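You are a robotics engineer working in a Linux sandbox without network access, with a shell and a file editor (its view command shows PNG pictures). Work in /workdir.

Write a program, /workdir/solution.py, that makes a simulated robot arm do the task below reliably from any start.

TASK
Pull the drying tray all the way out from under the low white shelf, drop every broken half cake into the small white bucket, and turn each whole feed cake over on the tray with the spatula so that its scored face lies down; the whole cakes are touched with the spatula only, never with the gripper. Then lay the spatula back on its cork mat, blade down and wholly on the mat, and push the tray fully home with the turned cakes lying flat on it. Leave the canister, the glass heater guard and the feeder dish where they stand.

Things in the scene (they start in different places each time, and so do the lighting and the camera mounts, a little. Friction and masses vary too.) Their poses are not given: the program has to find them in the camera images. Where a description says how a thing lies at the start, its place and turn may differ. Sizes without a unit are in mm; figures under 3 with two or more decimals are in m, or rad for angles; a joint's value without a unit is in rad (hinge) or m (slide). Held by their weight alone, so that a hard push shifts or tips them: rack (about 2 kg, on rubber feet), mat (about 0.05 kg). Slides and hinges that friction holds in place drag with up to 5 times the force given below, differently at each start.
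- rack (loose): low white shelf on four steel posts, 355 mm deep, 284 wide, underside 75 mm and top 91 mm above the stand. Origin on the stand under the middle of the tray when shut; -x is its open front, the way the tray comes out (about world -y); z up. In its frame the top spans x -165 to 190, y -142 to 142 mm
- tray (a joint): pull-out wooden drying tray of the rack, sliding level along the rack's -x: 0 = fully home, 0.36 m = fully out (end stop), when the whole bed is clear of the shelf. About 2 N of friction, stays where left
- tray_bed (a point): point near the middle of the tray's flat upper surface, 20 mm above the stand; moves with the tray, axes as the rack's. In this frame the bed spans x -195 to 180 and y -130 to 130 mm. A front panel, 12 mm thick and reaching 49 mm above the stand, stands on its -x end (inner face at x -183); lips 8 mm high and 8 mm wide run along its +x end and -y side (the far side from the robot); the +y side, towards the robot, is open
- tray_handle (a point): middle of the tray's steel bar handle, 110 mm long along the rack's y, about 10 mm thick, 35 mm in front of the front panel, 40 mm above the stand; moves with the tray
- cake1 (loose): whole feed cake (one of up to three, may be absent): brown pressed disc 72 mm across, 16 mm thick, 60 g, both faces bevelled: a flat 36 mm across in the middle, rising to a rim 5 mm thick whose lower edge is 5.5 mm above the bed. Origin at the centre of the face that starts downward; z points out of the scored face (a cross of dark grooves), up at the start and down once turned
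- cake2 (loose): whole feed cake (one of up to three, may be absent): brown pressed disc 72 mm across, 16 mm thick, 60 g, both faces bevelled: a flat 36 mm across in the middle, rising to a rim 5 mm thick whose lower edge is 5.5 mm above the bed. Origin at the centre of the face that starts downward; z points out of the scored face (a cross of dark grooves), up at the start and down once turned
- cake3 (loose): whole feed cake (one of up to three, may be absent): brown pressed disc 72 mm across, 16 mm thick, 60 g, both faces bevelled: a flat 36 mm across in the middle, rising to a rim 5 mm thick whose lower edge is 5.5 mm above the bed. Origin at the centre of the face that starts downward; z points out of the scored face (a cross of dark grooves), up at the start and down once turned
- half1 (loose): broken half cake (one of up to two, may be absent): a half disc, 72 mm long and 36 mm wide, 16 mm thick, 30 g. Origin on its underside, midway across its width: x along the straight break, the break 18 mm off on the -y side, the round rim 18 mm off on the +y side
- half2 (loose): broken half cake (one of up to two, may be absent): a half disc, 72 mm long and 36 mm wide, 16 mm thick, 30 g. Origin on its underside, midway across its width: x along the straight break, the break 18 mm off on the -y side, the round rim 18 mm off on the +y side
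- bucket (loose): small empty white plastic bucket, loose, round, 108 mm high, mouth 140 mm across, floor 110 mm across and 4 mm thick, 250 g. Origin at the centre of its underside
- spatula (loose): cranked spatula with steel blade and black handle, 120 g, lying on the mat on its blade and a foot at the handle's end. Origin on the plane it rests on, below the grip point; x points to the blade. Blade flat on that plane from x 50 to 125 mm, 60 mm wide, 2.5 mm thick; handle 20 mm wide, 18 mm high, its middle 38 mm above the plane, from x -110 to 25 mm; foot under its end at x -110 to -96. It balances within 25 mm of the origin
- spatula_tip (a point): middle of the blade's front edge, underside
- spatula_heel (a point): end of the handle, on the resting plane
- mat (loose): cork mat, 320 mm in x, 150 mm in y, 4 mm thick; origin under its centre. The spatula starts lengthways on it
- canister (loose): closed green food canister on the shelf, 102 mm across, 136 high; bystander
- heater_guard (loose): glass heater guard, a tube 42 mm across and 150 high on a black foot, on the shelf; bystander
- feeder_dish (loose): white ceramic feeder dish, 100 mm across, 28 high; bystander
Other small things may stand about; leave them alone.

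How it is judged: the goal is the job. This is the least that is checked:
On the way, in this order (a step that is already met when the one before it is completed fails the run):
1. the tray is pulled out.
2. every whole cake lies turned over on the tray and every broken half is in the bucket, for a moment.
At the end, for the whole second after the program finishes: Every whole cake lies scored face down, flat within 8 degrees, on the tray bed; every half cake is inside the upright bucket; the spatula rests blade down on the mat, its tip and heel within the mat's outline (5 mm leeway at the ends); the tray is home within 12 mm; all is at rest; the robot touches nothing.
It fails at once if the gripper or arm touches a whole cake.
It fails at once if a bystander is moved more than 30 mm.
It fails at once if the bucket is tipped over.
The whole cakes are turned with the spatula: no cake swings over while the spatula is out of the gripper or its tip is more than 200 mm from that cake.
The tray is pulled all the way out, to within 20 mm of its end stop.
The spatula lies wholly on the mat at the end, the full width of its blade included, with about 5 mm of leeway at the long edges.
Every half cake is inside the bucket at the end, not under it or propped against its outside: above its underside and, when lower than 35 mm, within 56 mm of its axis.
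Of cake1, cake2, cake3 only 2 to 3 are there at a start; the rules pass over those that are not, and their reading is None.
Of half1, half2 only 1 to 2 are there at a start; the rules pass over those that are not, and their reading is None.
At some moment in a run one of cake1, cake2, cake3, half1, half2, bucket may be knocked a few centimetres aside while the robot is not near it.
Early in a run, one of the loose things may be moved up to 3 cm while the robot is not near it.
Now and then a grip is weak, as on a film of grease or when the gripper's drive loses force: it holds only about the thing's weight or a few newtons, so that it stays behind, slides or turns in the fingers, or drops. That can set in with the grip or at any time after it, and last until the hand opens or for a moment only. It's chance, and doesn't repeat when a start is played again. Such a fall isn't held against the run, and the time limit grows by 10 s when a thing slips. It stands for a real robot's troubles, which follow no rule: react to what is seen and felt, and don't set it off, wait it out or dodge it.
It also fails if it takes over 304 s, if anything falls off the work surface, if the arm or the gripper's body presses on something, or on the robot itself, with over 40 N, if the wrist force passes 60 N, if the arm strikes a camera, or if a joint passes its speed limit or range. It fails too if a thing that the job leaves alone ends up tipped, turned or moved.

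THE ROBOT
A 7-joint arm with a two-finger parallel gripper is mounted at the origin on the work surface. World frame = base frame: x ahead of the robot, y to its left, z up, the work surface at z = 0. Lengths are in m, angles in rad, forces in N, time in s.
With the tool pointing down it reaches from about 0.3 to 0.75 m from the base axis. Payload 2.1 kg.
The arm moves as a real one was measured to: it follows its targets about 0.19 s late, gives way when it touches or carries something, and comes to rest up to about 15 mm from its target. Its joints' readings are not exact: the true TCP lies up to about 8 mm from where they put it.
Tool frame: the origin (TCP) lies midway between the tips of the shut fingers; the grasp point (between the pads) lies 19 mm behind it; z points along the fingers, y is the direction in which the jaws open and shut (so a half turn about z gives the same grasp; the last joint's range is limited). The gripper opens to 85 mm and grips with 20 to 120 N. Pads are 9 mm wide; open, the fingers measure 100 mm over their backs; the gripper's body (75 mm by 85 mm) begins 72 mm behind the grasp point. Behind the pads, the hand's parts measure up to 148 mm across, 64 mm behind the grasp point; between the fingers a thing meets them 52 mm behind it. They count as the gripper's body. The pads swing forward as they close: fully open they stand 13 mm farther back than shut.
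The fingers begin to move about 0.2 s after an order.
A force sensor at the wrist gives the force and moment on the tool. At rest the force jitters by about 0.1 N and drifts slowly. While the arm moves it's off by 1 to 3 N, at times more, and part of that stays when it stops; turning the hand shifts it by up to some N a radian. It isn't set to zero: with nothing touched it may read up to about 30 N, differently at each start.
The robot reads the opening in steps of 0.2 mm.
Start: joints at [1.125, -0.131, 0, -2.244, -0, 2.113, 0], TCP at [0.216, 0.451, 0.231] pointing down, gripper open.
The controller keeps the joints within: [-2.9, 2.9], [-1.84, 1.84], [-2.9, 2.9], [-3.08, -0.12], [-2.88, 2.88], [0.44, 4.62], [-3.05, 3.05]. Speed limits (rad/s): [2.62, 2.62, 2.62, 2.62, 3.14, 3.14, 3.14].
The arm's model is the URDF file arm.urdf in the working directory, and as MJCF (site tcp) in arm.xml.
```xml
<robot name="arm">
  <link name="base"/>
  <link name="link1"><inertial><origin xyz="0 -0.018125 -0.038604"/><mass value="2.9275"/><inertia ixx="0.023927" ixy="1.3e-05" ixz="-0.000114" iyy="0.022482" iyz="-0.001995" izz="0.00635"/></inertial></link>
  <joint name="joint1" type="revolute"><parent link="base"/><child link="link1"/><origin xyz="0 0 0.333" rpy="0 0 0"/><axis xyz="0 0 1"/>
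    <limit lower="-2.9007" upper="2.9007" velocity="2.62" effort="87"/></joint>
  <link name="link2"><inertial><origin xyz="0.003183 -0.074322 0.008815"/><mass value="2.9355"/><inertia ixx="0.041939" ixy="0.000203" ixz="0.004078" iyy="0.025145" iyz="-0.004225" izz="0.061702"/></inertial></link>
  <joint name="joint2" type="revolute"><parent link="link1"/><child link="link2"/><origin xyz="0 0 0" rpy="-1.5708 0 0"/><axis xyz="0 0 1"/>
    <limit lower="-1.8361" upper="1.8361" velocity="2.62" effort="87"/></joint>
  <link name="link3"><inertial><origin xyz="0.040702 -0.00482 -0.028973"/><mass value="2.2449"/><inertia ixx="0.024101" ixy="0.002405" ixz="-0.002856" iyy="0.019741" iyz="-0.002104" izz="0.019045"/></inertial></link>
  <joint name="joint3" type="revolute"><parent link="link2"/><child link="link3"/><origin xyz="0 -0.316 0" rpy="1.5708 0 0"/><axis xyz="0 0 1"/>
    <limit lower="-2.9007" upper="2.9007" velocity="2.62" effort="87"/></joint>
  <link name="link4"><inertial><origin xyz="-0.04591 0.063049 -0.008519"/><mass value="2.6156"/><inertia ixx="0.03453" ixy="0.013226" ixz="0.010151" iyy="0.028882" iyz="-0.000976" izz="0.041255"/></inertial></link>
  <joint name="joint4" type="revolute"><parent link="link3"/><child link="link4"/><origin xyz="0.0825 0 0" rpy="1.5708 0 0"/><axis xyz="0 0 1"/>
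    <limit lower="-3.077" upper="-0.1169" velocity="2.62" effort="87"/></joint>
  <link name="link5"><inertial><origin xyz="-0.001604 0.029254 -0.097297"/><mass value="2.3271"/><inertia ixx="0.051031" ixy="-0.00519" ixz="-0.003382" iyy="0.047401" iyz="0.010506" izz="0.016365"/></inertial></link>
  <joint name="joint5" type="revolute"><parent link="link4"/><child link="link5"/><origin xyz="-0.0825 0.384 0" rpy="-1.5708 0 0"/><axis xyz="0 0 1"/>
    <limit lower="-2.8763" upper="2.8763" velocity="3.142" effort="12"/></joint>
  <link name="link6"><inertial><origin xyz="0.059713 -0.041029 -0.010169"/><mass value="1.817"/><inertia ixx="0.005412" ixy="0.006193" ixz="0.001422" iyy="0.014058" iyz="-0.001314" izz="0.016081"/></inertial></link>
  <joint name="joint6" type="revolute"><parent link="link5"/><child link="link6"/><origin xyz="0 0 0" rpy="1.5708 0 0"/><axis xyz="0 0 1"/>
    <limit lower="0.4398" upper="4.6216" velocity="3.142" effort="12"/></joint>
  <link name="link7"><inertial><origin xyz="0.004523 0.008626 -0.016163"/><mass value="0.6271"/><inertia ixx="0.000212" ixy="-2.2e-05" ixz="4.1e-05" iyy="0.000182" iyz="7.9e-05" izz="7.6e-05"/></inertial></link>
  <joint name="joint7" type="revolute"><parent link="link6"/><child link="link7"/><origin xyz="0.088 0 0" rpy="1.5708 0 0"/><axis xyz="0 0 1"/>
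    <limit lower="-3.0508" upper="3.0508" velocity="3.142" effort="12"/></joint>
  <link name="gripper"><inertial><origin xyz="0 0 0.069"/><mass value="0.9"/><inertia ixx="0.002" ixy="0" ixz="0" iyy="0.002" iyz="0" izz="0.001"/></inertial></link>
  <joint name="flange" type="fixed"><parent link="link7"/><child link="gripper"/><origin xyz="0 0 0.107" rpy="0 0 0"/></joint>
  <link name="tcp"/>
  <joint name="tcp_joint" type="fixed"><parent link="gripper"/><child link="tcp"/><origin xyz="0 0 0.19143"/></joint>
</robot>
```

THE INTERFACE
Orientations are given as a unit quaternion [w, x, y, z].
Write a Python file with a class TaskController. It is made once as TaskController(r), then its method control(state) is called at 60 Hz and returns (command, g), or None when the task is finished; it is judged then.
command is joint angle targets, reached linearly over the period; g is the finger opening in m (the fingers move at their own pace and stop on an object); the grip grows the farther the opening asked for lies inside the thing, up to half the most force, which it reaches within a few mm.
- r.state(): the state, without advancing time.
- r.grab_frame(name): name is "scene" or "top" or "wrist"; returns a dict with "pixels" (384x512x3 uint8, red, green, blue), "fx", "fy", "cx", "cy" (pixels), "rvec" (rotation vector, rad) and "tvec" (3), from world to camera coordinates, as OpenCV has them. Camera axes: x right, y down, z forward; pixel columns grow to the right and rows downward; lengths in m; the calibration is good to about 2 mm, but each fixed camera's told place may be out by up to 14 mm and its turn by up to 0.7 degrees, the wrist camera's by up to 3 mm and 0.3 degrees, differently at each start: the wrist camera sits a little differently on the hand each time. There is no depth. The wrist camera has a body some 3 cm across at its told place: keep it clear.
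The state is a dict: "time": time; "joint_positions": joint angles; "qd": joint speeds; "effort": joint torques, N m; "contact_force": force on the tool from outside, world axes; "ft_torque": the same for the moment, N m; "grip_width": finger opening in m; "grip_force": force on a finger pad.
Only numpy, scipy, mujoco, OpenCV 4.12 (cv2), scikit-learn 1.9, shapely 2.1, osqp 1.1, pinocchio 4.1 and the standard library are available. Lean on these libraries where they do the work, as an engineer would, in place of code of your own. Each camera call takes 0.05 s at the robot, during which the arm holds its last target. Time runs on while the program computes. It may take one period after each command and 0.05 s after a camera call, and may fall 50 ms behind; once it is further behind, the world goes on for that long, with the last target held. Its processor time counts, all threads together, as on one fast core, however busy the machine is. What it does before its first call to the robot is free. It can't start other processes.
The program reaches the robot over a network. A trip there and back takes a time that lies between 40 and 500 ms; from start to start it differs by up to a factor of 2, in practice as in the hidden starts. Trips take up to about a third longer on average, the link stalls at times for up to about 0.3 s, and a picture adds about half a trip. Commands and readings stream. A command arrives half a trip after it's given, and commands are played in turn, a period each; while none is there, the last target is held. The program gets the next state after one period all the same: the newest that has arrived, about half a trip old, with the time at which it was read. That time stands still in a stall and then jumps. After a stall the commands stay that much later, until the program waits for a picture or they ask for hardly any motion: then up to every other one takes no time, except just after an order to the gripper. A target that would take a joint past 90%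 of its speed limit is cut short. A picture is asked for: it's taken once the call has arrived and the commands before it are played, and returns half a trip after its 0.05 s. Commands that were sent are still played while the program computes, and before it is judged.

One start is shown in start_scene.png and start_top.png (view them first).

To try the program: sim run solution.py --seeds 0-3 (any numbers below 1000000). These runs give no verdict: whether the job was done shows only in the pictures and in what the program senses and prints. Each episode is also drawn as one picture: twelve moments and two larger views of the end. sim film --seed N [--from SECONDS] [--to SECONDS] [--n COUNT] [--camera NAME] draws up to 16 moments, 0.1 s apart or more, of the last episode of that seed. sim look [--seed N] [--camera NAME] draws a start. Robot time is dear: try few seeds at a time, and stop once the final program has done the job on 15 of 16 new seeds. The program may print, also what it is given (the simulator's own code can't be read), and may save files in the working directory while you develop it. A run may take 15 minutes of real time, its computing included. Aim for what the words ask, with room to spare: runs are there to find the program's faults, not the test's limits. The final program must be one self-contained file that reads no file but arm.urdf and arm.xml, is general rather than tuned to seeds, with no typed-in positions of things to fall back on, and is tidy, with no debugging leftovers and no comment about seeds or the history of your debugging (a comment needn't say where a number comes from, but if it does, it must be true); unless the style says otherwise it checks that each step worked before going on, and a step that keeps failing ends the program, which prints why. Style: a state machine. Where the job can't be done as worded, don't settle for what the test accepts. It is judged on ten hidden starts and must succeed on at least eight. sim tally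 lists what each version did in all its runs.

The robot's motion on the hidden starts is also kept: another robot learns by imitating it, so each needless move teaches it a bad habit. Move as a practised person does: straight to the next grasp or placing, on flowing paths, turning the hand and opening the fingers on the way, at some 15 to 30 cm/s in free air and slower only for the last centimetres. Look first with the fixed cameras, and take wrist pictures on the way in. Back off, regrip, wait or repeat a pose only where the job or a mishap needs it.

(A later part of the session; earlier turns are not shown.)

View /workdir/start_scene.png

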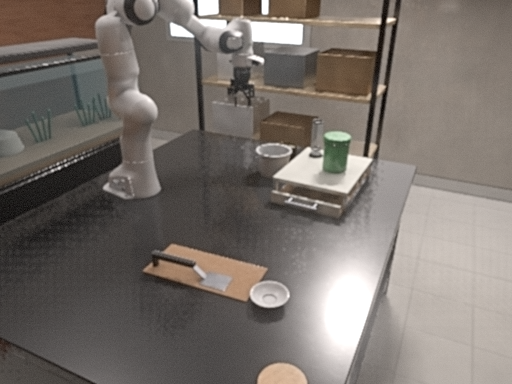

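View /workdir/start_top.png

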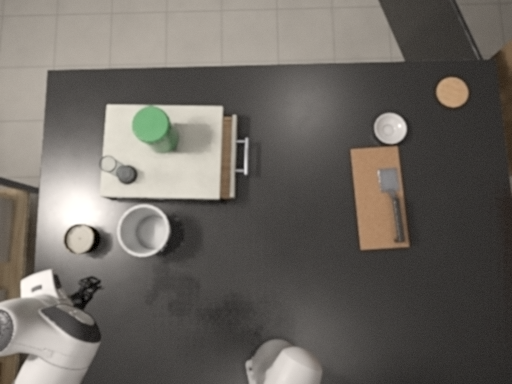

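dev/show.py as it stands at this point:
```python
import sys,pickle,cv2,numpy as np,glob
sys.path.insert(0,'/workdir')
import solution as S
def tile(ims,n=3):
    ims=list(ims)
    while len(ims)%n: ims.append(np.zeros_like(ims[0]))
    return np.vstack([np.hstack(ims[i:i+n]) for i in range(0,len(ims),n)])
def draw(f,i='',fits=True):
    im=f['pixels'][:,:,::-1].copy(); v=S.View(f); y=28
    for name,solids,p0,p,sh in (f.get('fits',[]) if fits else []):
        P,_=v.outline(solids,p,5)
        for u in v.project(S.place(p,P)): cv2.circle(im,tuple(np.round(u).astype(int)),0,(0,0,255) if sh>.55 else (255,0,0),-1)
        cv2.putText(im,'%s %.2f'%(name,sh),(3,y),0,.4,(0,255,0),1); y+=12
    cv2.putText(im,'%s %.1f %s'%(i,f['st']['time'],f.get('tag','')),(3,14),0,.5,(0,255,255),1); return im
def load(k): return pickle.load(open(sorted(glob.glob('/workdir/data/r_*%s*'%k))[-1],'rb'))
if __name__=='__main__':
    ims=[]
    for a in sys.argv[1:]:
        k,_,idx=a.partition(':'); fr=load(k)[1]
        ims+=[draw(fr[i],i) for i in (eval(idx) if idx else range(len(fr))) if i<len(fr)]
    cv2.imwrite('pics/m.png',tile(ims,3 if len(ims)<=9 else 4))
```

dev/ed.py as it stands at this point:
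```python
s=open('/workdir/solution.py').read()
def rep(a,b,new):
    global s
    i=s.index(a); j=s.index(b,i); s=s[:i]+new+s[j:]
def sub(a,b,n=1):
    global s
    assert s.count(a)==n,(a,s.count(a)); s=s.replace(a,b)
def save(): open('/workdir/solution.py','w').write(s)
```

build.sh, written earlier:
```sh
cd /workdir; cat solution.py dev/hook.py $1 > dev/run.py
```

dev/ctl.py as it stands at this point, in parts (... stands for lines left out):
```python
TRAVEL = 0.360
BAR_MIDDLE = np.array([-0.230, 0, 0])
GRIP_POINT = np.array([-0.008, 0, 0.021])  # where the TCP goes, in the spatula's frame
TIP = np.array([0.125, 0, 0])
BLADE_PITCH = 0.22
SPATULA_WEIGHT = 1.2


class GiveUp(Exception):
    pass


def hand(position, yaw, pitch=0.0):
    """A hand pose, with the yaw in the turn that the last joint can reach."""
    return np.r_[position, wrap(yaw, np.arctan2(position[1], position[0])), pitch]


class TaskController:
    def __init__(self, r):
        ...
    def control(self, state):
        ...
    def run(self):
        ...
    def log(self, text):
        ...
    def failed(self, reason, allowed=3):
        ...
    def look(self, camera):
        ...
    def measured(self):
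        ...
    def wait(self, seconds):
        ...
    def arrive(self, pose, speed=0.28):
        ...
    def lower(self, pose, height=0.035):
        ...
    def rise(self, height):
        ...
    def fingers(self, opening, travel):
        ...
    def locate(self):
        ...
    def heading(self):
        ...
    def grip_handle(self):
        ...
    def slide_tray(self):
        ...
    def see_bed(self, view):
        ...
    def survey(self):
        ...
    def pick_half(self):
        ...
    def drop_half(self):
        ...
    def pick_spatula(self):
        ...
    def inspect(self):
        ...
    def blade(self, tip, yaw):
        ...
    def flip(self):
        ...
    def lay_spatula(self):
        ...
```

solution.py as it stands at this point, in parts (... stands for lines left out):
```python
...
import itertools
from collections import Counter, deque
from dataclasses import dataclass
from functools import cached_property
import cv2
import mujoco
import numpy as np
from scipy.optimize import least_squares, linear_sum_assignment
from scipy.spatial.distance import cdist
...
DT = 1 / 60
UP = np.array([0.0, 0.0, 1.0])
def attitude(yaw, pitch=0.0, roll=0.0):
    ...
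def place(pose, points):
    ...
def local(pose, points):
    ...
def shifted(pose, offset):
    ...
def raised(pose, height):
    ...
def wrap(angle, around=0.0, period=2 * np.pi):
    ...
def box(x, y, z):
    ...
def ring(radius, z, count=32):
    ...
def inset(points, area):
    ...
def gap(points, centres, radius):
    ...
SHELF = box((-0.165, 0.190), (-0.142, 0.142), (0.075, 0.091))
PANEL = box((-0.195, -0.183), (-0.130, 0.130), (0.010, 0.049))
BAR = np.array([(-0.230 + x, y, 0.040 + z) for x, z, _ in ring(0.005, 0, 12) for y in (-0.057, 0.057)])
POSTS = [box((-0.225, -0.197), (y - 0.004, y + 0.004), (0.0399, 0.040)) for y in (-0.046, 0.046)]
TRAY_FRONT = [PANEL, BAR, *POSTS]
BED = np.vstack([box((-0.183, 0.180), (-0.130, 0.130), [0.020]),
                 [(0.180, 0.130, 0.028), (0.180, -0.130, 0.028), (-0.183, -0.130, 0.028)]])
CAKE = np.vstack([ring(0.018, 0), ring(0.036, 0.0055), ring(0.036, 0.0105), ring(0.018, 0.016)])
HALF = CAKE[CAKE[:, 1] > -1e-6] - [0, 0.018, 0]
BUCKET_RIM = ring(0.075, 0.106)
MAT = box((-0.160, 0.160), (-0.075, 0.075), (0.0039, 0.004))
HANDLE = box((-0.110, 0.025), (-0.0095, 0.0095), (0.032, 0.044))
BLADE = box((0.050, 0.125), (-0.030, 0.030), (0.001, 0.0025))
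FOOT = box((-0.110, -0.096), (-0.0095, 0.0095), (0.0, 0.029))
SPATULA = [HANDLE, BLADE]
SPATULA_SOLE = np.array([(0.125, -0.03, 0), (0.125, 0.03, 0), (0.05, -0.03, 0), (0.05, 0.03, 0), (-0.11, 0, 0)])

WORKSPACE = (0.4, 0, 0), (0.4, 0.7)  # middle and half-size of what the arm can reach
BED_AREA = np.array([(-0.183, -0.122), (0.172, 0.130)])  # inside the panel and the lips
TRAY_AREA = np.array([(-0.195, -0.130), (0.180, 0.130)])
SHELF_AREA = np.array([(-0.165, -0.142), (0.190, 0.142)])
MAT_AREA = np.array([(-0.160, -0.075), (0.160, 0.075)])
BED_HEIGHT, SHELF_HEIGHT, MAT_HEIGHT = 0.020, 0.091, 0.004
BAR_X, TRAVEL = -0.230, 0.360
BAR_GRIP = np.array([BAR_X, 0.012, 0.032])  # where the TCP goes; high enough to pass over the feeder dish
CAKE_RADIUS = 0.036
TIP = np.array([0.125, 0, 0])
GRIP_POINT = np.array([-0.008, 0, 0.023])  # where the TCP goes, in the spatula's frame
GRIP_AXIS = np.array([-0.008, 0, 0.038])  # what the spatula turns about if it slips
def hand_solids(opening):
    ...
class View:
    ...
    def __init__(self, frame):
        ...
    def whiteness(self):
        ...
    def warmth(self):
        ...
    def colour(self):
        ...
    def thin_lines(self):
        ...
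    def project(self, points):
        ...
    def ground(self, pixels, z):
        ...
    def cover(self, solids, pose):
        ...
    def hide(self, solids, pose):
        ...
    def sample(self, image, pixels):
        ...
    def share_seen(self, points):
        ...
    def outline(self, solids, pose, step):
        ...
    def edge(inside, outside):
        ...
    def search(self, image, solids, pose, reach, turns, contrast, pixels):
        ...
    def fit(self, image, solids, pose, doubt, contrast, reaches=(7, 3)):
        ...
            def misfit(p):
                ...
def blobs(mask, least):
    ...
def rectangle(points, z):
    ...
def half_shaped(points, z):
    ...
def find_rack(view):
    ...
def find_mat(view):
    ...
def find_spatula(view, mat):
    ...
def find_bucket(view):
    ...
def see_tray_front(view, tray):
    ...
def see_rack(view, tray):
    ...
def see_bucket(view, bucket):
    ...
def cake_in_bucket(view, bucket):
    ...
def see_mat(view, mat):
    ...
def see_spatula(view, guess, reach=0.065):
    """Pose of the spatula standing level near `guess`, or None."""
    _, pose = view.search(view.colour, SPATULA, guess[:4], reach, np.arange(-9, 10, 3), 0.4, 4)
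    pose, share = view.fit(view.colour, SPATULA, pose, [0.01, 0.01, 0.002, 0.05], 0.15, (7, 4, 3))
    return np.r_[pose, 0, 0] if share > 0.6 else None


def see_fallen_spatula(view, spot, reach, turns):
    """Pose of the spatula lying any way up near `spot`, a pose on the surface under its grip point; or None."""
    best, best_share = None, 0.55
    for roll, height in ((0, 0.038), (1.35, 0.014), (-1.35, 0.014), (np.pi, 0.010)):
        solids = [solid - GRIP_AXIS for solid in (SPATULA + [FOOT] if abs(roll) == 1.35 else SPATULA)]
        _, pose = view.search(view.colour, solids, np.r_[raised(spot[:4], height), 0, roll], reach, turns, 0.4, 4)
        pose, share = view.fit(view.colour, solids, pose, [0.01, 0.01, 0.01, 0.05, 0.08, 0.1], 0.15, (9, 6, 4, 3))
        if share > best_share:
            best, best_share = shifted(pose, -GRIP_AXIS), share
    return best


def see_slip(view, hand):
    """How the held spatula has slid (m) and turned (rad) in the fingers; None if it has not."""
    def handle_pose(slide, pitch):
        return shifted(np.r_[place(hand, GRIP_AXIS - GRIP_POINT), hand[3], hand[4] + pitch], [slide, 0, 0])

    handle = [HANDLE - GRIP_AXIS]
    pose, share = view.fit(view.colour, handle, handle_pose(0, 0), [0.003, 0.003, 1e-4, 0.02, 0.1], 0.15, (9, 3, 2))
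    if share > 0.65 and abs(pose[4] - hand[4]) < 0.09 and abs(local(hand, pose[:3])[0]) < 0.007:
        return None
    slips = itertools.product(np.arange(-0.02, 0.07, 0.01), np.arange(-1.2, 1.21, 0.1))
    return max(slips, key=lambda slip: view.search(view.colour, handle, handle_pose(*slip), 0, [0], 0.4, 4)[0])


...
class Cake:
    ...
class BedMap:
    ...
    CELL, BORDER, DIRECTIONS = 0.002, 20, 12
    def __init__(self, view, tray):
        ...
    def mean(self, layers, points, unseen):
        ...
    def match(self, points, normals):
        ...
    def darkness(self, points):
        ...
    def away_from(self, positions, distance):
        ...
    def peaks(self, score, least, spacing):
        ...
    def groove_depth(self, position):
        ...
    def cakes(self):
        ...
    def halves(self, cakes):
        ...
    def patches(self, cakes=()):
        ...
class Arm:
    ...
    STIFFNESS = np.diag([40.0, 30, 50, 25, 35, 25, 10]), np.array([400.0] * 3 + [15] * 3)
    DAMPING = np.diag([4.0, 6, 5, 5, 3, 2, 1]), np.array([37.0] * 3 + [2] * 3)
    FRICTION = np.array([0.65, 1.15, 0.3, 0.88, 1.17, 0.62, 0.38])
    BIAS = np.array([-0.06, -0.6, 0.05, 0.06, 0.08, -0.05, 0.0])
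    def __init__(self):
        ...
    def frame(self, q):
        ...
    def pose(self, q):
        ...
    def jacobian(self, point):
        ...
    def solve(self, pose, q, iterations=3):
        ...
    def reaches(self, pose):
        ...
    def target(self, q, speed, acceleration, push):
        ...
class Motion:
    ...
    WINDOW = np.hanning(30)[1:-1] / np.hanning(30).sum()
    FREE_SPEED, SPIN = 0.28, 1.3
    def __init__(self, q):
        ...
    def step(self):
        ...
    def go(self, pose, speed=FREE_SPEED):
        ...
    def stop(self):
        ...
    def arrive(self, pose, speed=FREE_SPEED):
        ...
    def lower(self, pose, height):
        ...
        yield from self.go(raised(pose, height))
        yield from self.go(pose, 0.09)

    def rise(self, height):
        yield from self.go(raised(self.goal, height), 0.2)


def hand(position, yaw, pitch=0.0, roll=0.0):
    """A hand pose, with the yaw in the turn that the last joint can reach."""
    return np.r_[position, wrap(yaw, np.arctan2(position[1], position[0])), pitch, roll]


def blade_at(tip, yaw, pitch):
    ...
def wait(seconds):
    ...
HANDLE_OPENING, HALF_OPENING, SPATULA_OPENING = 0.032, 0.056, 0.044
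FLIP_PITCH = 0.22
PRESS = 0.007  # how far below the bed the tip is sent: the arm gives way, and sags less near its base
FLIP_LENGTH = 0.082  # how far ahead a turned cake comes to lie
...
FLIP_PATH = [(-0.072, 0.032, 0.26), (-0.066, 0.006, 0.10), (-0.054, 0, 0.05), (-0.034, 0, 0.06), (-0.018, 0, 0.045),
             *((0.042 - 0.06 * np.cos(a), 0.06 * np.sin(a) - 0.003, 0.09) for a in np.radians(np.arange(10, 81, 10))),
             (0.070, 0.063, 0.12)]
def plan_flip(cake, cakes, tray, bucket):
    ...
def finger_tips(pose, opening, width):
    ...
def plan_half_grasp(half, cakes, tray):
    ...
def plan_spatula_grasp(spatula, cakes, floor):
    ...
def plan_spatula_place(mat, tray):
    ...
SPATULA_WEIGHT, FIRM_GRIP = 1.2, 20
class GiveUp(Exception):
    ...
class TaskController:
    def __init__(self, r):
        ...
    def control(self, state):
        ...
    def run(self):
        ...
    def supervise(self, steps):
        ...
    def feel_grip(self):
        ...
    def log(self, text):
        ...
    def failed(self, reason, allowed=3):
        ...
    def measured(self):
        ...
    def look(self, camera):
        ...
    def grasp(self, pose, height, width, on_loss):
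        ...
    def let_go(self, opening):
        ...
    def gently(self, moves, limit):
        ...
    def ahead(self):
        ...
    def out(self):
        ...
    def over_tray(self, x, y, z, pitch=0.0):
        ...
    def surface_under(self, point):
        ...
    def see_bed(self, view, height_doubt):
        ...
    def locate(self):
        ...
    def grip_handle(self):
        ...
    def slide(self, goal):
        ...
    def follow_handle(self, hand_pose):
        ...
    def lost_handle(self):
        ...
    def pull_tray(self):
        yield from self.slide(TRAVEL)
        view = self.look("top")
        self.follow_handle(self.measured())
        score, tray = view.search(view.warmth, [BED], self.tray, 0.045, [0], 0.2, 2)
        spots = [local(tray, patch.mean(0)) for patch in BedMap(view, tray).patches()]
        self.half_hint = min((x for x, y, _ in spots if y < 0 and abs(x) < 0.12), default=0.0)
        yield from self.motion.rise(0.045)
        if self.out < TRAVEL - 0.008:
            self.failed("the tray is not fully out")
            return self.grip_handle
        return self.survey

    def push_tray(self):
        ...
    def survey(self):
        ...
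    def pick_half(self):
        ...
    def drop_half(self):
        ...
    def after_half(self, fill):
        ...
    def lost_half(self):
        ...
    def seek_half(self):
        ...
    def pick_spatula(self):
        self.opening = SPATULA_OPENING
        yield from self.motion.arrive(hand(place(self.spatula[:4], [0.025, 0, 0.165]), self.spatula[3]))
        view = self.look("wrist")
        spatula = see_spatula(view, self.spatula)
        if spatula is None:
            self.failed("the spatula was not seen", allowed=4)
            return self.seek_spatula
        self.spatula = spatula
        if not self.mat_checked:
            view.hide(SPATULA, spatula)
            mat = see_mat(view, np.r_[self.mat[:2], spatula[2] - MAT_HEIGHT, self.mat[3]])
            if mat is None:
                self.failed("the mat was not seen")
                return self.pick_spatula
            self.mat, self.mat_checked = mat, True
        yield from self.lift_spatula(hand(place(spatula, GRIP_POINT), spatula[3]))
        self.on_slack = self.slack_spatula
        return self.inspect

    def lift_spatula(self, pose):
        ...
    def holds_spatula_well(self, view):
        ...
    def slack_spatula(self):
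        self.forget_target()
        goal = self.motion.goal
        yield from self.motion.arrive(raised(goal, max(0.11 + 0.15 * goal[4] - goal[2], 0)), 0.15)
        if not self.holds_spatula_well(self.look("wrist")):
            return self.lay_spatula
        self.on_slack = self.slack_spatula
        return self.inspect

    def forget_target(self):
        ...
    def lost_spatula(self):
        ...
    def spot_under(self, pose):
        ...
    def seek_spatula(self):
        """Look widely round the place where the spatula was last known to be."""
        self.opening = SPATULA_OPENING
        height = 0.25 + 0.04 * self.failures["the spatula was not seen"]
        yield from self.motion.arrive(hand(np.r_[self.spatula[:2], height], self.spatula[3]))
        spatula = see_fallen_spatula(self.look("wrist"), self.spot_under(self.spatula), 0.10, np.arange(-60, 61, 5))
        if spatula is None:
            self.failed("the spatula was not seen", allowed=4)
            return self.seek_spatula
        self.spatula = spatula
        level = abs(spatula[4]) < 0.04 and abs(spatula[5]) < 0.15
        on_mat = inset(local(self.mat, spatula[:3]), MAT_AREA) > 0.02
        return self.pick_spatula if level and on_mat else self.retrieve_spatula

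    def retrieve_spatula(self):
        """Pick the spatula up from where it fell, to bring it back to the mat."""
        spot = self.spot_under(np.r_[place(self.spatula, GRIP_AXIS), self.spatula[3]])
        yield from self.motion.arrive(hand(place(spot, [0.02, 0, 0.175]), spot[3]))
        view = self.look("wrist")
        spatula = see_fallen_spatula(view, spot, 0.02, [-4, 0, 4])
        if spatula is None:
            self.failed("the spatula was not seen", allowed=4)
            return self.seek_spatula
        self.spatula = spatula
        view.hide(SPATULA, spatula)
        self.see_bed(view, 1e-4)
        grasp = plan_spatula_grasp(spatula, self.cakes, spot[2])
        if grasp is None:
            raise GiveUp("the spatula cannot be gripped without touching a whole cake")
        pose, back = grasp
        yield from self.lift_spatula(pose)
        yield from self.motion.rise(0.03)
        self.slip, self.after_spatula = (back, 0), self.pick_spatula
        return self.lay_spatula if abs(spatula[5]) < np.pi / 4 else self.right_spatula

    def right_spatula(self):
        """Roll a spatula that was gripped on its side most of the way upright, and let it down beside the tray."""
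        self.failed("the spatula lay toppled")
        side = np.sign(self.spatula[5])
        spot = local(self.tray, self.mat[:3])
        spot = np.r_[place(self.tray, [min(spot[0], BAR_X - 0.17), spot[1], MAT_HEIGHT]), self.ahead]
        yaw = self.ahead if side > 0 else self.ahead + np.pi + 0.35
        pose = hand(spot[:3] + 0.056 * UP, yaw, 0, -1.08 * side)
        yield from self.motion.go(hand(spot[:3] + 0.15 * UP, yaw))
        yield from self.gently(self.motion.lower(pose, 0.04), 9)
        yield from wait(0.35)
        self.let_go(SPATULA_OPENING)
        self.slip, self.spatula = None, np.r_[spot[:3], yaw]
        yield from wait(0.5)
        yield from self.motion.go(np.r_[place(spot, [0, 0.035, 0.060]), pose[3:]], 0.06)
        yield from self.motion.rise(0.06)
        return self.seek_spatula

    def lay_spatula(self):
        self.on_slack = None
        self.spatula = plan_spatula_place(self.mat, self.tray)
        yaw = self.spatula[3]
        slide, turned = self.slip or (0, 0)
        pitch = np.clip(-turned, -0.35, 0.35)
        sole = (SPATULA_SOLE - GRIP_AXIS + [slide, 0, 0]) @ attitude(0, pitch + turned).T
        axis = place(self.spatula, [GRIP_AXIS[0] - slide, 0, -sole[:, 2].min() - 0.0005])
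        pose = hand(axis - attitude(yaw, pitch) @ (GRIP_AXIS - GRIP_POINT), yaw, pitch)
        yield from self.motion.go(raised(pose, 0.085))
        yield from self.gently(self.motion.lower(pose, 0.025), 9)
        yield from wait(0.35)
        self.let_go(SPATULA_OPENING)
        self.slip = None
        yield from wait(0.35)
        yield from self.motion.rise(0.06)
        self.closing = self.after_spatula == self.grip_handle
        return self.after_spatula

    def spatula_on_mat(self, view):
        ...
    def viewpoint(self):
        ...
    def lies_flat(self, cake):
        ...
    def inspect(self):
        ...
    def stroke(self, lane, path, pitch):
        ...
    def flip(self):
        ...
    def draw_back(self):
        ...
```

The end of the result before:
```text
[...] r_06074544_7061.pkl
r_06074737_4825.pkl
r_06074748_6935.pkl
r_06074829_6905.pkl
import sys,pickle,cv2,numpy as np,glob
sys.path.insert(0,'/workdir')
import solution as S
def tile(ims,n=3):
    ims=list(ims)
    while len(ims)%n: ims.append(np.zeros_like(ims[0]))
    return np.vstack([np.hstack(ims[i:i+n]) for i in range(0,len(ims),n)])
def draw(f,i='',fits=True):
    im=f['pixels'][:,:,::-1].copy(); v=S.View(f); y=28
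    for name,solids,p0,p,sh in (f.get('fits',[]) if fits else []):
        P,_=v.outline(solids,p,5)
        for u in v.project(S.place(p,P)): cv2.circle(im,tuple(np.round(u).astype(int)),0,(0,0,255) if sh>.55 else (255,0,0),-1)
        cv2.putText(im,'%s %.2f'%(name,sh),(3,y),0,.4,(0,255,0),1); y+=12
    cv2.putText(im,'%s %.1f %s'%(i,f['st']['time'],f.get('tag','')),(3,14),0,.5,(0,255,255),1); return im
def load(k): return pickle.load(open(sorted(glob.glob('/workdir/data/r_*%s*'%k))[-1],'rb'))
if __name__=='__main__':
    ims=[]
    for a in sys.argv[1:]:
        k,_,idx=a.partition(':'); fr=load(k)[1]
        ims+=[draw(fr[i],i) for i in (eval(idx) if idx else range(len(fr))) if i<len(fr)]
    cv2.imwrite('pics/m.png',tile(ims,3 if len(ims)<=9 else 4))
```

```bash
cd /workdir && cat dev/replay.py | head -30; python dev/show.py "6905:[8,9,10,11]" "4825:[10,11]"
```

View /workdir/pics/m.png

```text
import sys; sys.path.insert(0,'dev')
from show import *
from solution import *
A=Arm(); np.set_printoptions(precision=3,suppress=True,linewidth=200,legacy='1.25')
def wview(f):
    v=View(f); h=A.pose(f['st']['joint_positions']); v.hide(hand_solids(f['st']['grip_width']),h); return v,h
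if __name__=='__main__':
  for fn in sorted(glob.glob('data/r_*')):
    fr=pickle.load(open(fn,'rb'))[1]; k=fn[-8:-4]
    if len(sys.argv)>1 and k not in sys.argv[1:]: continue
    for i,f in enumerate(fr):
        if f['name']!='wrist': continue
        v,h=wview(f); F={x[0]:x for x in f['fits']}
        if 'see_rack' in F:
            t=F['see_tray_front'][3]; r=see_rack(v,t); print(k,i,'open',None if r is None else local(t,r[:3])[0].round(4),'was',local(t,F['see_rack'][3][:3])[0].round(4))
        if 'see_bed' not in F: continue
        if f['tag']=='inspect': v.hide([HANDLE*[1,1.15,1],BLADE],shifted(h,-GRIP_POINT))
        b=BedMap(v,F['see_bed'][3]); face=np.vstack([ring(0.029,0,20),ring(0.018,0,12)])
        sc=b.match(ring(0.0355,0,48),np.linspace(0,2*np.pi,48,endpoint=False)); dk=b.darkness(face); o=[]
        for ix in b.peaks(sc*(dk>.5),.5,.055):
            p,sh=v.fit(v.colour,[CAKE],np.r_[b.cells[ix],0],[.003,.003,1e-4,1e-3],.08,(3,2))
            o.append('[s%.2f d%.2f f%.2f v%.2f g%.3f]'%(sc[ix],dk[ix],sh,v.share_seen(p[:3]+face+.014*UP),b.groove_depth(p[:3])))
        print(k,i,f['tag'][:4],*o)
```

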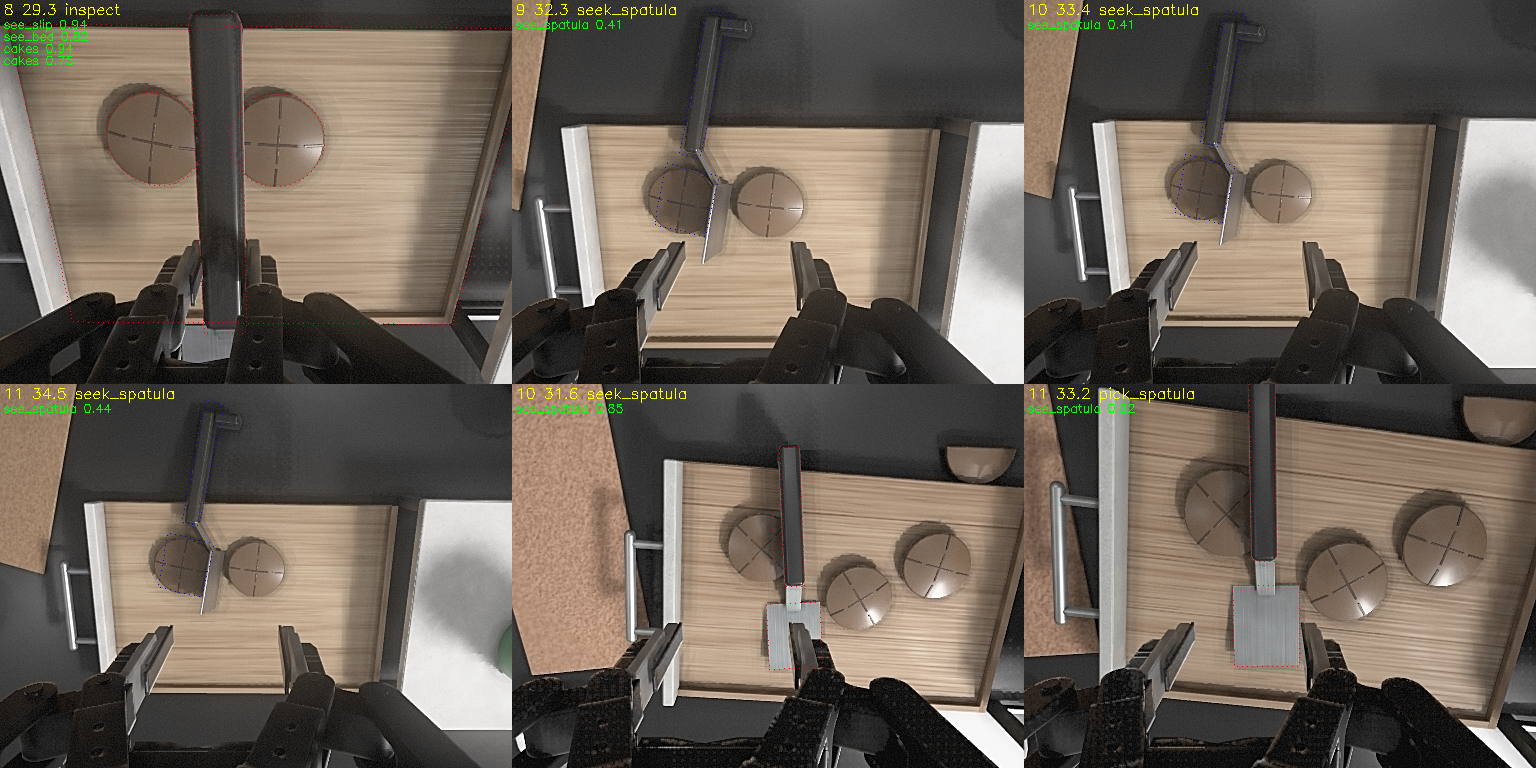

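```bash
cd /workdir && python - <<'E'
import sys; sys.path.insert(0,'dev')
from ed import *
sub("SPATULA = [HANDLE, BLADE]\n","CRANK = np.vstack([box([0.027], (-0.008, 0.008), (0.034, 0.037)), box([0.050], (-0.008, 0.008), (0.001, 0.004))])\nSPATULA = [HANDLE, BLADE]\n")
sub("FOOT = box((-0.110, -0.096), (-0.0095, 0.0095), (0.0, 0.029))","FOOT = box((-0.110, -0.096), (-0.006, 0.006), (0.0, 0.029))")
rep("def see_fallen_spatula","def see_slip",'''def see_fallen_spatula(view, spot, reach, turns):
    """Pose of the spatula, upright or on its side, near `spot`, a pose on the surface under its handle; or None."""
    def fitted(parts, roll, height):
        solids = [solid - GRIP_AXIS for solid in parts]
        _, pose = view.search(view.colour, solids, np.r_[raised(spot, height), 0, roll], reach, turns, 0.4, 4)
        pose, share = view.fit(view.colour, solids, pose, [0.01, 0.01, 0.01, 0.05, 0.08, 0.05], 0.15, (8, 5, 3))
        return shifted(pose, -GRIP_AXIS), share

    pose, share = fitted(SPATULA, 0, 0.038)
    blade = view.sample(view.warmth, view.project(place(pose, box((0.06, 0.09, 0.11), (-0.02, 0, 0.02), [0])))[None])
    if share > 0.6 and (blade > 0.12).sum() < 3:
        return pose
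    pose, share = max((fitted(SPATULA + [FOOT, CRANK], roll, 0.012) for roll in (1.35, -1.35)), key=lambda fit: fit[1])
    return pose if share > 0.45 else None


''')
save()
E
cat > dev/t7.py <<'E'
import sys,time; sys.path.insert(0,'dev')
from replay import *
sh=[]; _f=View.fit
def spy(s,*a,**k):
    r=_f(s,*a,**k); sh.append(round(r[1],2)); return r
View.fit=spy
ims=[]
for k,ii in (('6905',(9,10,11,12)),('4825',(10,11))):
  for i in ii:
    f=load(k)[1][i]; v,h=wview(f); sh.clear(); t=time.process_time(); p=see_fallen_spatula(v,f['mem']['spatula'][:4]*[1,1,0,1]+[0,0,.024 if k=='4825' else .004,0],.1,np.arange(-60,61,5)); print(p,sh,time.process_time()-t)
    f['fits']=[('x',SPATULA+[FOOT,CRANK],p,p,1)] if p is not None else []; ims.append(draw(f))
cv2.imwrite('pics/m.png',tile(ims))
for fn in sorted(glob.glob('data/r_*')):
    m=pickle.load(open(fn,'rb'))[1][3]['mem']; print(m['tray'],m['mat'],m['bucket'],local(m['tray'],m['mat'][:3]))
E
python dev/t7.py
```

View /workdir/pics/m.png

View /workdir/start_top.png

```text
[ 0.503 -0.06   0.015 -0.17   0.068  1.484] [0.63, 0.53, 0.41] 0.9238271309999999
[ 0.501 -0.057  0.014 -0.103 -0.061  1.183] [0.65, 0.52, 0.41] 0.67837565
[ 0.502 -0.058  0.016 -0.112 -0.     1.198] [0.7, 0.51, 0.25] 0.585881181
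[ 0.494 -0.131  0.012 -0.132  0.032 -1.292] [0.7, 0.46, 0.49] 0.4218431140000001
[ 0.466 -0.078  0.011  0.075 -0.164 -0.013] [0.84] 0.3734211369999998
[ 0.466 -0.077  0.017  0.081 -0.147 -0.01 ] [0.84] 0.7203194440000003
[ 0.606 -0.006  0.007  1.56 ] [ 0.455 -0.41   0.007  0.143] [0.314 0.358 0.007 0.   ] [-0.405  0.147 -0.   ]
[0.582 0.05  0.005 1.622] [ 0.46  -0.33   0.005 -0.252] [0.299 0.335 0.005 0.   ] [-0.373  0.141 -0.   ]
[ 0.557 -0.05   0.005  1.622] [ 0.454 -0.355  0.005 -0.101] [0.298 0.302 0.005 0.   ] [-0.299  0.119 -0.   ]
[ 0.558 -0.017  0.006  1.539] [ 0.456 -0.383  0.006 -0.3  ] [0.311 0.35  0.006 0.   ] [-0.37  0.09 -0.  ]
[ 0.607 -0.008  0.008  1.56 ] [ 0.455 -0.415  0.008  0.143] [0.314 0.354 0.008 0.   ] [-0.408  0.148 -0.   ]
[ 0.558 -0.017  0.006  1.538] [ 0.456 -0.383  0.006 -0.3  ] [0.311 0.35  0.006 0.   ] [-0.369  0.09  -0.   ]
[ 0.612 -0.078  0.006  1.523] [ 0.416 -0.344  0.006 -0.193] [0.389 0.307 0.006 0.   ] [-0.275  0.184 -0.   ]
[ 0.48  -0.114  0.003  1.504] [ 0.455 -0.428  0.003  0.004] [0.273 0.333 0.003 0.   ] [-0.315  0.003 -0.   ]
Traceback (most recent call last):
  File "/workdir/dev/t7.py", line 14, in <module>
    m=pickle.load(open(fn,'rb'))[1][3]['mem']; print(m['tray'],m['mat'],m['bucket'],local(m['tray'],m['mat'][:3]))
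                                                     ~^^^^^^^^
KeyError: 'tray'
```

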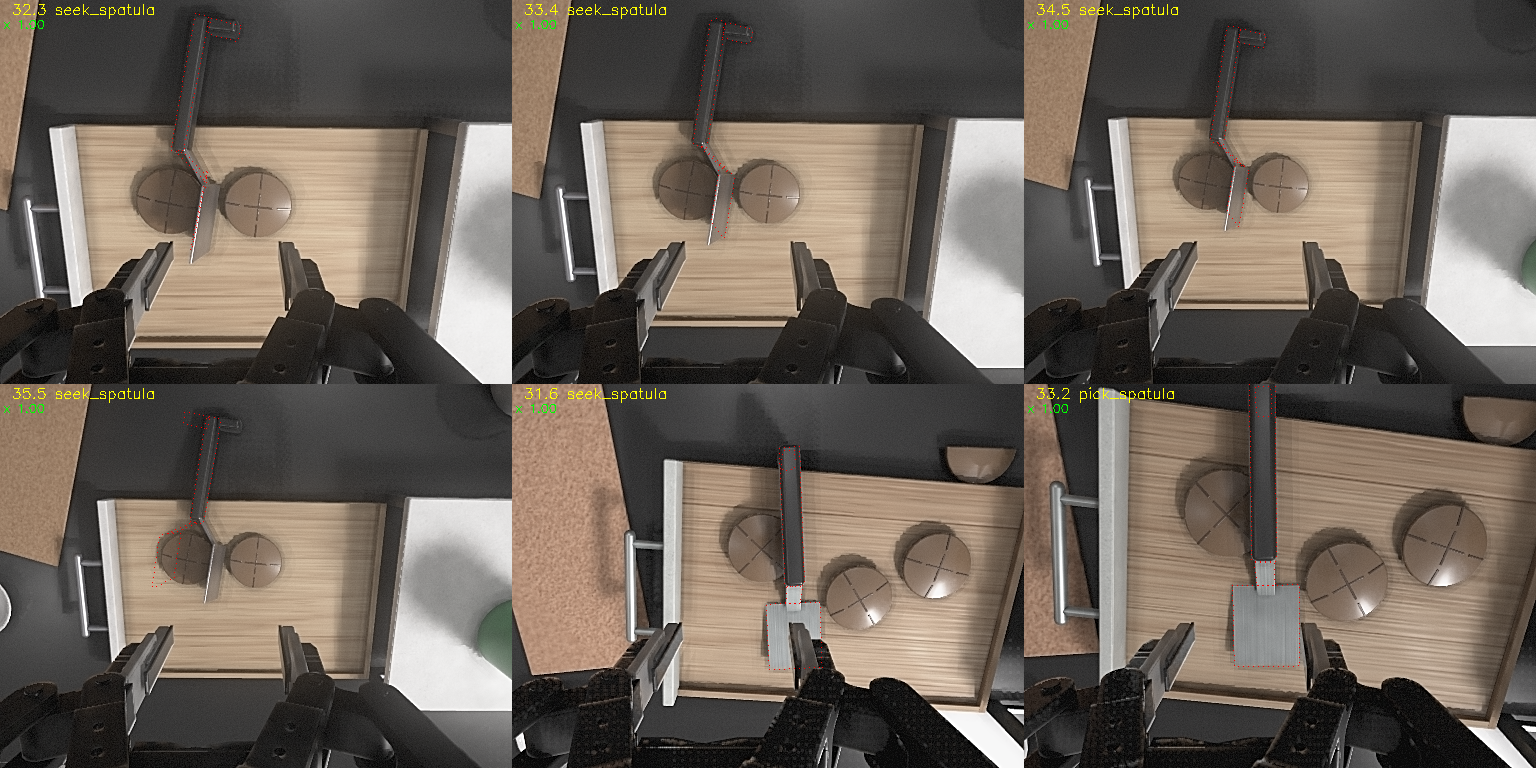

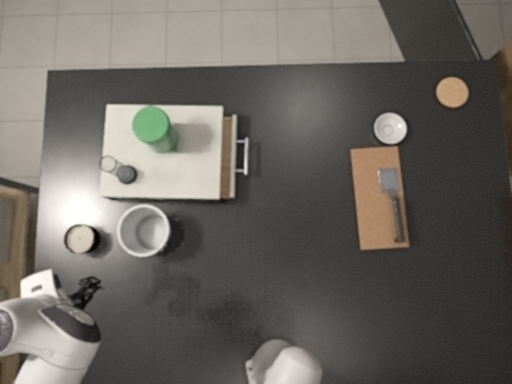

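```bash
cd /workdir && python - <<'E'
import sys; sys.path.insert(0,'dev')
from ed import *
rep("FOOT = box(","SPATULA = [","")
rep("def see_fallen_spatula","def see_slip",'''def see_fallen_spatula(view, spot, reach, turns):
    """Pose of the spatula lying blade down, level or not, near `spot`, a pose on the surface under it; or None."""
    solids = [solid - GRIP_AXIS for solid in SPATULA]
    _, pose = view.search(view.colour, solids, np.r_[raised(spot, GRIP_AXIS[2]), 0, 0], reach, turns, 0.4, 4)
    pose, share = view.fit(view.colour, solids, pose, [0.01, 0.01, 0.01, 0.05, 0.08, 0.05], 0.15, (8, 5, 3))
    pose = shifted(pose, -GRIP_AXIS)
    blade = view.sample(view.warmth, view.project(place(pose, box((0.06, 0.09, 0.11), (-0.02, 0, 0.02), [0])))[None])
    return pose if share > 0.6 and (blade > 0.12).sum() < 3 else None


''')
rep("    def right_spatula","    def lay_spatula","")
sub("return self.lay_spatula if abs(spatula[5]) < np.pi / 4 else self.right_spatula","return self.lay_spatula")
sub('"the spatula was not seen"','"the spatula was not seen lying blade down"',4)
sub("        score, tray = view.search(view.warmth, [BED], self.tray, 0.045","        _, tray = view.search(view.warmth, [BED], self.tray, 0.045")
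sub("def hand(position, yaw, pitch=0.0, roll=0.0):","def hand(position, yaw, pitch=0.0):")
sub("np.arctan2(position[1], position[0])), pitch, roll]","np.arctan2(position[1], position[0])), pitch, 0]")
save()
E
cat > dev/f3.py <<'E'
VERBOSE=True
def FAULT(s,out):
    t,n,c=s._tag,s._n,s._cnt
    if t=='inspect' and c[t]==1 and 30<n<120: return out[0],.0199
    if t=='push_tray' and c[t]==1 and 50<n<110: return out[0],.06
    return out
E
sh dev/build.sh dev/f1.py; cp dev/run.py dev/runf1.py; sh dev/build.sh dev/f3.py; cp dev/run.py dev/runf3.py
(sim run dev/runf1.py --seeds 12,13 > /tmp/a.txt 2>&1 &  sim run dev/runf3.py --seeds 14,15 > /tmp/b.txt 2>&1; wait); cat /tmp/a.txt /tmp/b.txt
```

```text
seed 12: ran (6.26 s, 0.28 s of it while the program computed)
  peaks (forces smoothed over 0.04 s; joint_speed as a share of its limit): {'wrist_N': 5.71, 'joint_speed': 0.23}
  printed:
       0.0 s  locate
       0.2 s  grip_handle
       4.5 s  pull_tray
    Traceback (most recent call last):
      File "/workdir/dev/runf1.py", line 1323, in control
        try: out = super().control(st)
                   ~~~~~~~~~~~~~~~^^^^
      File "/workdir/dev/runf1.py", line 746, in control
        next(self.machine)
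        ~~~~^^^^^^^^^^^^^^
      File "/workdir/dev/runf1.py", line 756, in run
        state = yield from self.supervise(state())
                ^^^^^^^^^^^^^^^^^^^^^^^^^^^^^^^^^^
      File "/workdir/dev/runf1.py", line 769, in supervise
        yield next(steps)
              ~~~~^^^^^^^
      File "/workdir/dev/runf1.py", line 938, in pull_tray
        yield from self.slide(TRAVEL)
      File "/workdir/dev/runf1.py", line 921, in slide
        for _ in motion.go(motion.goal + np.r_[way * (abs(goal - self.out) + 0.005), 0, 0], 0.18):
                           ~~~~~~~~~~~~^~~~~~~~~~~~~~~~~~~~~~~~~~~~~~~~~~~~~~~~~~~~~~~~~~~
    ValueError: operands could not be broadcast together with shapes (6,) (5,) 
    
    saved data/r_06075429_4825.pkl
seed 13: ran (6.25 s, 0.3 s of it while the program computed)
  peaks (forces smoothed over 0.04 s; joint_speed as a share of its limit): {'wrist_N': 4.0, 'joint_speed': 0.23}
  printed:
       0.0 s  locate
       0.2 s  grip_handle
       4.6 s  pull_tray
    Traceback (most recent call last):
      File "/workdir/dev/runf1.py", line 1323, in control
        try: out = super().control(st)
                   ~~~~~~~~~~~~~~~^^^^
      File "/workdir/dev/runf1.py", line 746, in control
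        next(self.machine)
        ~~~~^^^^^^^^^^^^^^
      File "/workdir/dev/runf1.py", line 756, in run
        state = yield from self.supervise(state())
                ^^^^^^^^^^^^^^^^^^^^^^^^^^^^^^^^^^
      File "/workdir/dev/runf1.py", line 769, in supervise
        yield next(steps)
              ~~~~^^^^^^^
      File "/workdir/dev/runf1.py", line 938, in pull_tray
        yield from self.slide(TRAVEL)
      File "/workdir/dev/runf1.py", line 921, in slide
        for _ in motion.go(motion.goal + np.r_[way * (abs(goal - self.out) + 0.005), 0, 0], 0.18):
                           ~~~~~~~~~~~~^~~~~~~~~~~~~~~~~~~~~~~~~~~~~~~~~~~~~~~~~~~~~~~~~~~
    ValueError: operands could not be broadcast together with shapes (6,) (5,) 
    
    saved data/r_06075430_7061.pkl
seed 12 drawn, picture: /workdir/pics/film_32_12.png
seed 13 drawn, picture: /workdir/pics/film_32_13.png
2 run
seed 14: ran (6.12 s, 0.31 s of it while the program computed)
  peaks (forces smoothed over 0.04 s; joint_speed as a share of its limit): {'wrist_N': 4.16, 'joint_speed': 0.22}
  printed:
       0.0 s  locate
       0.2 s  grip_handle
       4.5 s  pull_tray
    Traceback (most recent call last):
      File "/workdir/dev/runf3.py", line 1323, in control
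        try: out = super().control(st)
                   ~~~~~~~~~~~~~~~^^^^
      File "/workdir/dev/runf3.py", line 746, in control
        next(self.machine)
        ~~~~^^^^^^^^^^^^^^
      File "/workdir/dev/runf3.py", line 756, in run
        state = yield from self.supervise(state())
                ^^^^^^^^^^^^^^^^^^^^^^^^^^^^^^^^^^
      File "/workdir/dev/runf3.py", line 769, in supervise
        yield next(steps)
              ~~~~^^^^^^^
      File "/workdir/dev/runf3.py", line 938, in pull_tray
        yield from self.slide(TRAVEL)
      File "/workdir/dev/runf3.py", line 921, in slide
        for _ in motion.go(motion.goal + np.r_[way * (abs(goal - self.out) + 0.005), 0, 0], 0.18):
                           ~~~~~~~~~~~~^~~~~~~~~~~~~~~~~~~~~~~~~~~~~~~~~~~~~~~~~~~~~~~~~~~
    ValueError: operands could not be broadcast together with shapes (6,) (5,) 
    
    saved data/r_06075430_6905.pkl
seed 15: ran (6.49 s, 0.28 s of it while the program computed)
  peaks (forces smoothed over 0.04 s; joint_speed as a share of its limit): {'wrist_N': 4.38, 'joint_speed': 0.23}
  printed:
       0.0 s  locate
       0.2 s  grip_handle
       4.6 s  pull_tray
    Traceback (most recent call last):
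      File "/workdir/dev/runf3.py", line 1323, in control
        try: out = super().control(st)
                   ~~~~~~~~~~~~~~~^^^^
      File "/workdir/dev/runf3.py", line 746, in control
        next(self.machine)
        ~~~~^^^^^^^^^^^^^^
      File "/workdir/dev/runf3.py", line 756, in run
        state = yield from self.supervise(state())
                ^^^^^^^^^^^^^^^^^^^^^^^^^^^^^^^^^^
      File "/workdir/dev/runf3.py", line 769, in supervise
        yield next(steps)
              ~~~~^^^^^^^
      File "/workdir/dev/runf3.py", line 938, in pull_tray
        yield from self.slide(TRAVEL)
      File "/workdir/dev/runf3.py", line 921, in slide
        for _ in motion.go(motion.goal + np.r_[way * (abs(goal - self.out) + 0.005), 0, 0], 0.18):
                           ~~~~~~~~~~~~^~~~~~~~~~~~~~~~~~~~~~~~~~~~~~~~~~~~~~~~~~~~~~~~~~~
    ValueError: operands could not be broadcast together with shapes (6,) (5,) 
    
    saved data/r_06075430_6935.pkl
seed 14 drawn, picture: /workdir/pics/film_31_14.png
seed 15 drawn, picture: /workdir/pics/film_31_15.png
2 run
```

```bash
cd /workdir && python - <<'E'
import sys; sys.path.insert(0,'dev')
from ed import *
sub("motion.go(motion.goal + np.r_[way * (abs(goal - self.out) + 0.005), 0, 0], 0.18)","motion.go(motion.goal + np.r_[way * (abs(goal - self.out) + 0.005), 0, 0, 0], 0.18)")
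save()
E
cat > dev/smoke.py <<'E'
import sys; sys.path.insert(0,'dev')
from replay import *
for k in sys.argv[1:]:
    log,fr,_=load(k)
    class R:
        i=0; f=0
        def state(s): return log[min(s.i,len(log)-1)][0] if s.f==0 or s.i!=fr[s.f-1]['n'] else fr[s.f-1]['st']
        def grab_frame(s,n):
            f=fr[s.f]; s.f+=1; s.i=f['n']; assert f['name']==n,(f['name'],n); return f
    r=R(); c=TaskController(r); print(k)
    try:
        while c.control(r.state()) is not None: r.i=min(r.i+1,fr[min(r.f,len(fr)-1)]['n'])
    except (AssertionError,IndexError) as e: print('diverged',repr(e))
E
python dev/smoke.py 8219 6950 2>&1 | tail -70; python -m pyflakes solution.py 2>&1 | head
```

```text
8219
   0.0 s  locate
   0.2 s  grip_handle
   4.7 s  pull_tray
   8.2 s  survey
  10.0 s  on the bed: 2 whole, 2 broken
  10.0 s  pick_half
  11.7 s  drop_half
  12.6 s  the grip was lost
  12.6 s  lost_half
  12.6 s  survey
  14.0 s  on the bed: 2 whole, 2 broken
  14.0 s  pick_half
  15.7 s  drop_half
  19.9 s  survey
  22.4 s  on the bed: 2 whole, 1 broken
  22.4 s  pick_half
  24.2 s  drop_half
  28.9 s  pick_spatula
  34.1 s  inspect
  36.3 s  cakes: scored, scored
  36.3 s  flip
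  39.9 s  inspect
  41.1 s  cakes: turned, scored
  41.1 s  flip
  44.8 s  inspect
  46.0 s  cakes: turned, turned
  46.0 s  lay_spatula
  48.4 s  grip_handle
  50.1 s  the spatula lies 13 mm inside the mat's edge
  51.7 s  push_tray
  55.9 s  the tray stands 1 mm out
  55.9 s  the job is done
6950
   0.0 s  locate
   0.2 s  grip_handle
   4.5 s  pull_tray
   8.2 s  survey
   9.9 s  on the bed: 3 whole, 2 broken
   9.9 s  pick_half
  11.6 s  drop_half
  16.3 s  survey
  19.2 s  on the bed: 3 whole, 1 broken
  19.2 s  pick_half
  21.0 s  drop_half
  25.8 s  pick_spatula
  31.6 s  inspect
  33.7 s  cakes: scored, scored, scored
  33.7 s  flip
  37.3 s  inspect
  38.7 s  cakes: turned, scored, scored
  38.7 s  flip
  42.3 s  inspect
  43.6 s  cakes: turned, turned, scored
  43.6 s  flip
  47.2 s  inspect
  48.6 s  cakes: turned, turned, turned
  48.6 s  lay_spatula
  50.7 s  grip_handle
  51.9 s  the spatula lies 41 mm inside the mat's edge
  53.5 s  push_tray
  57.8 s  the tray stands 1 mm out
  57.8 s  the job is done
```

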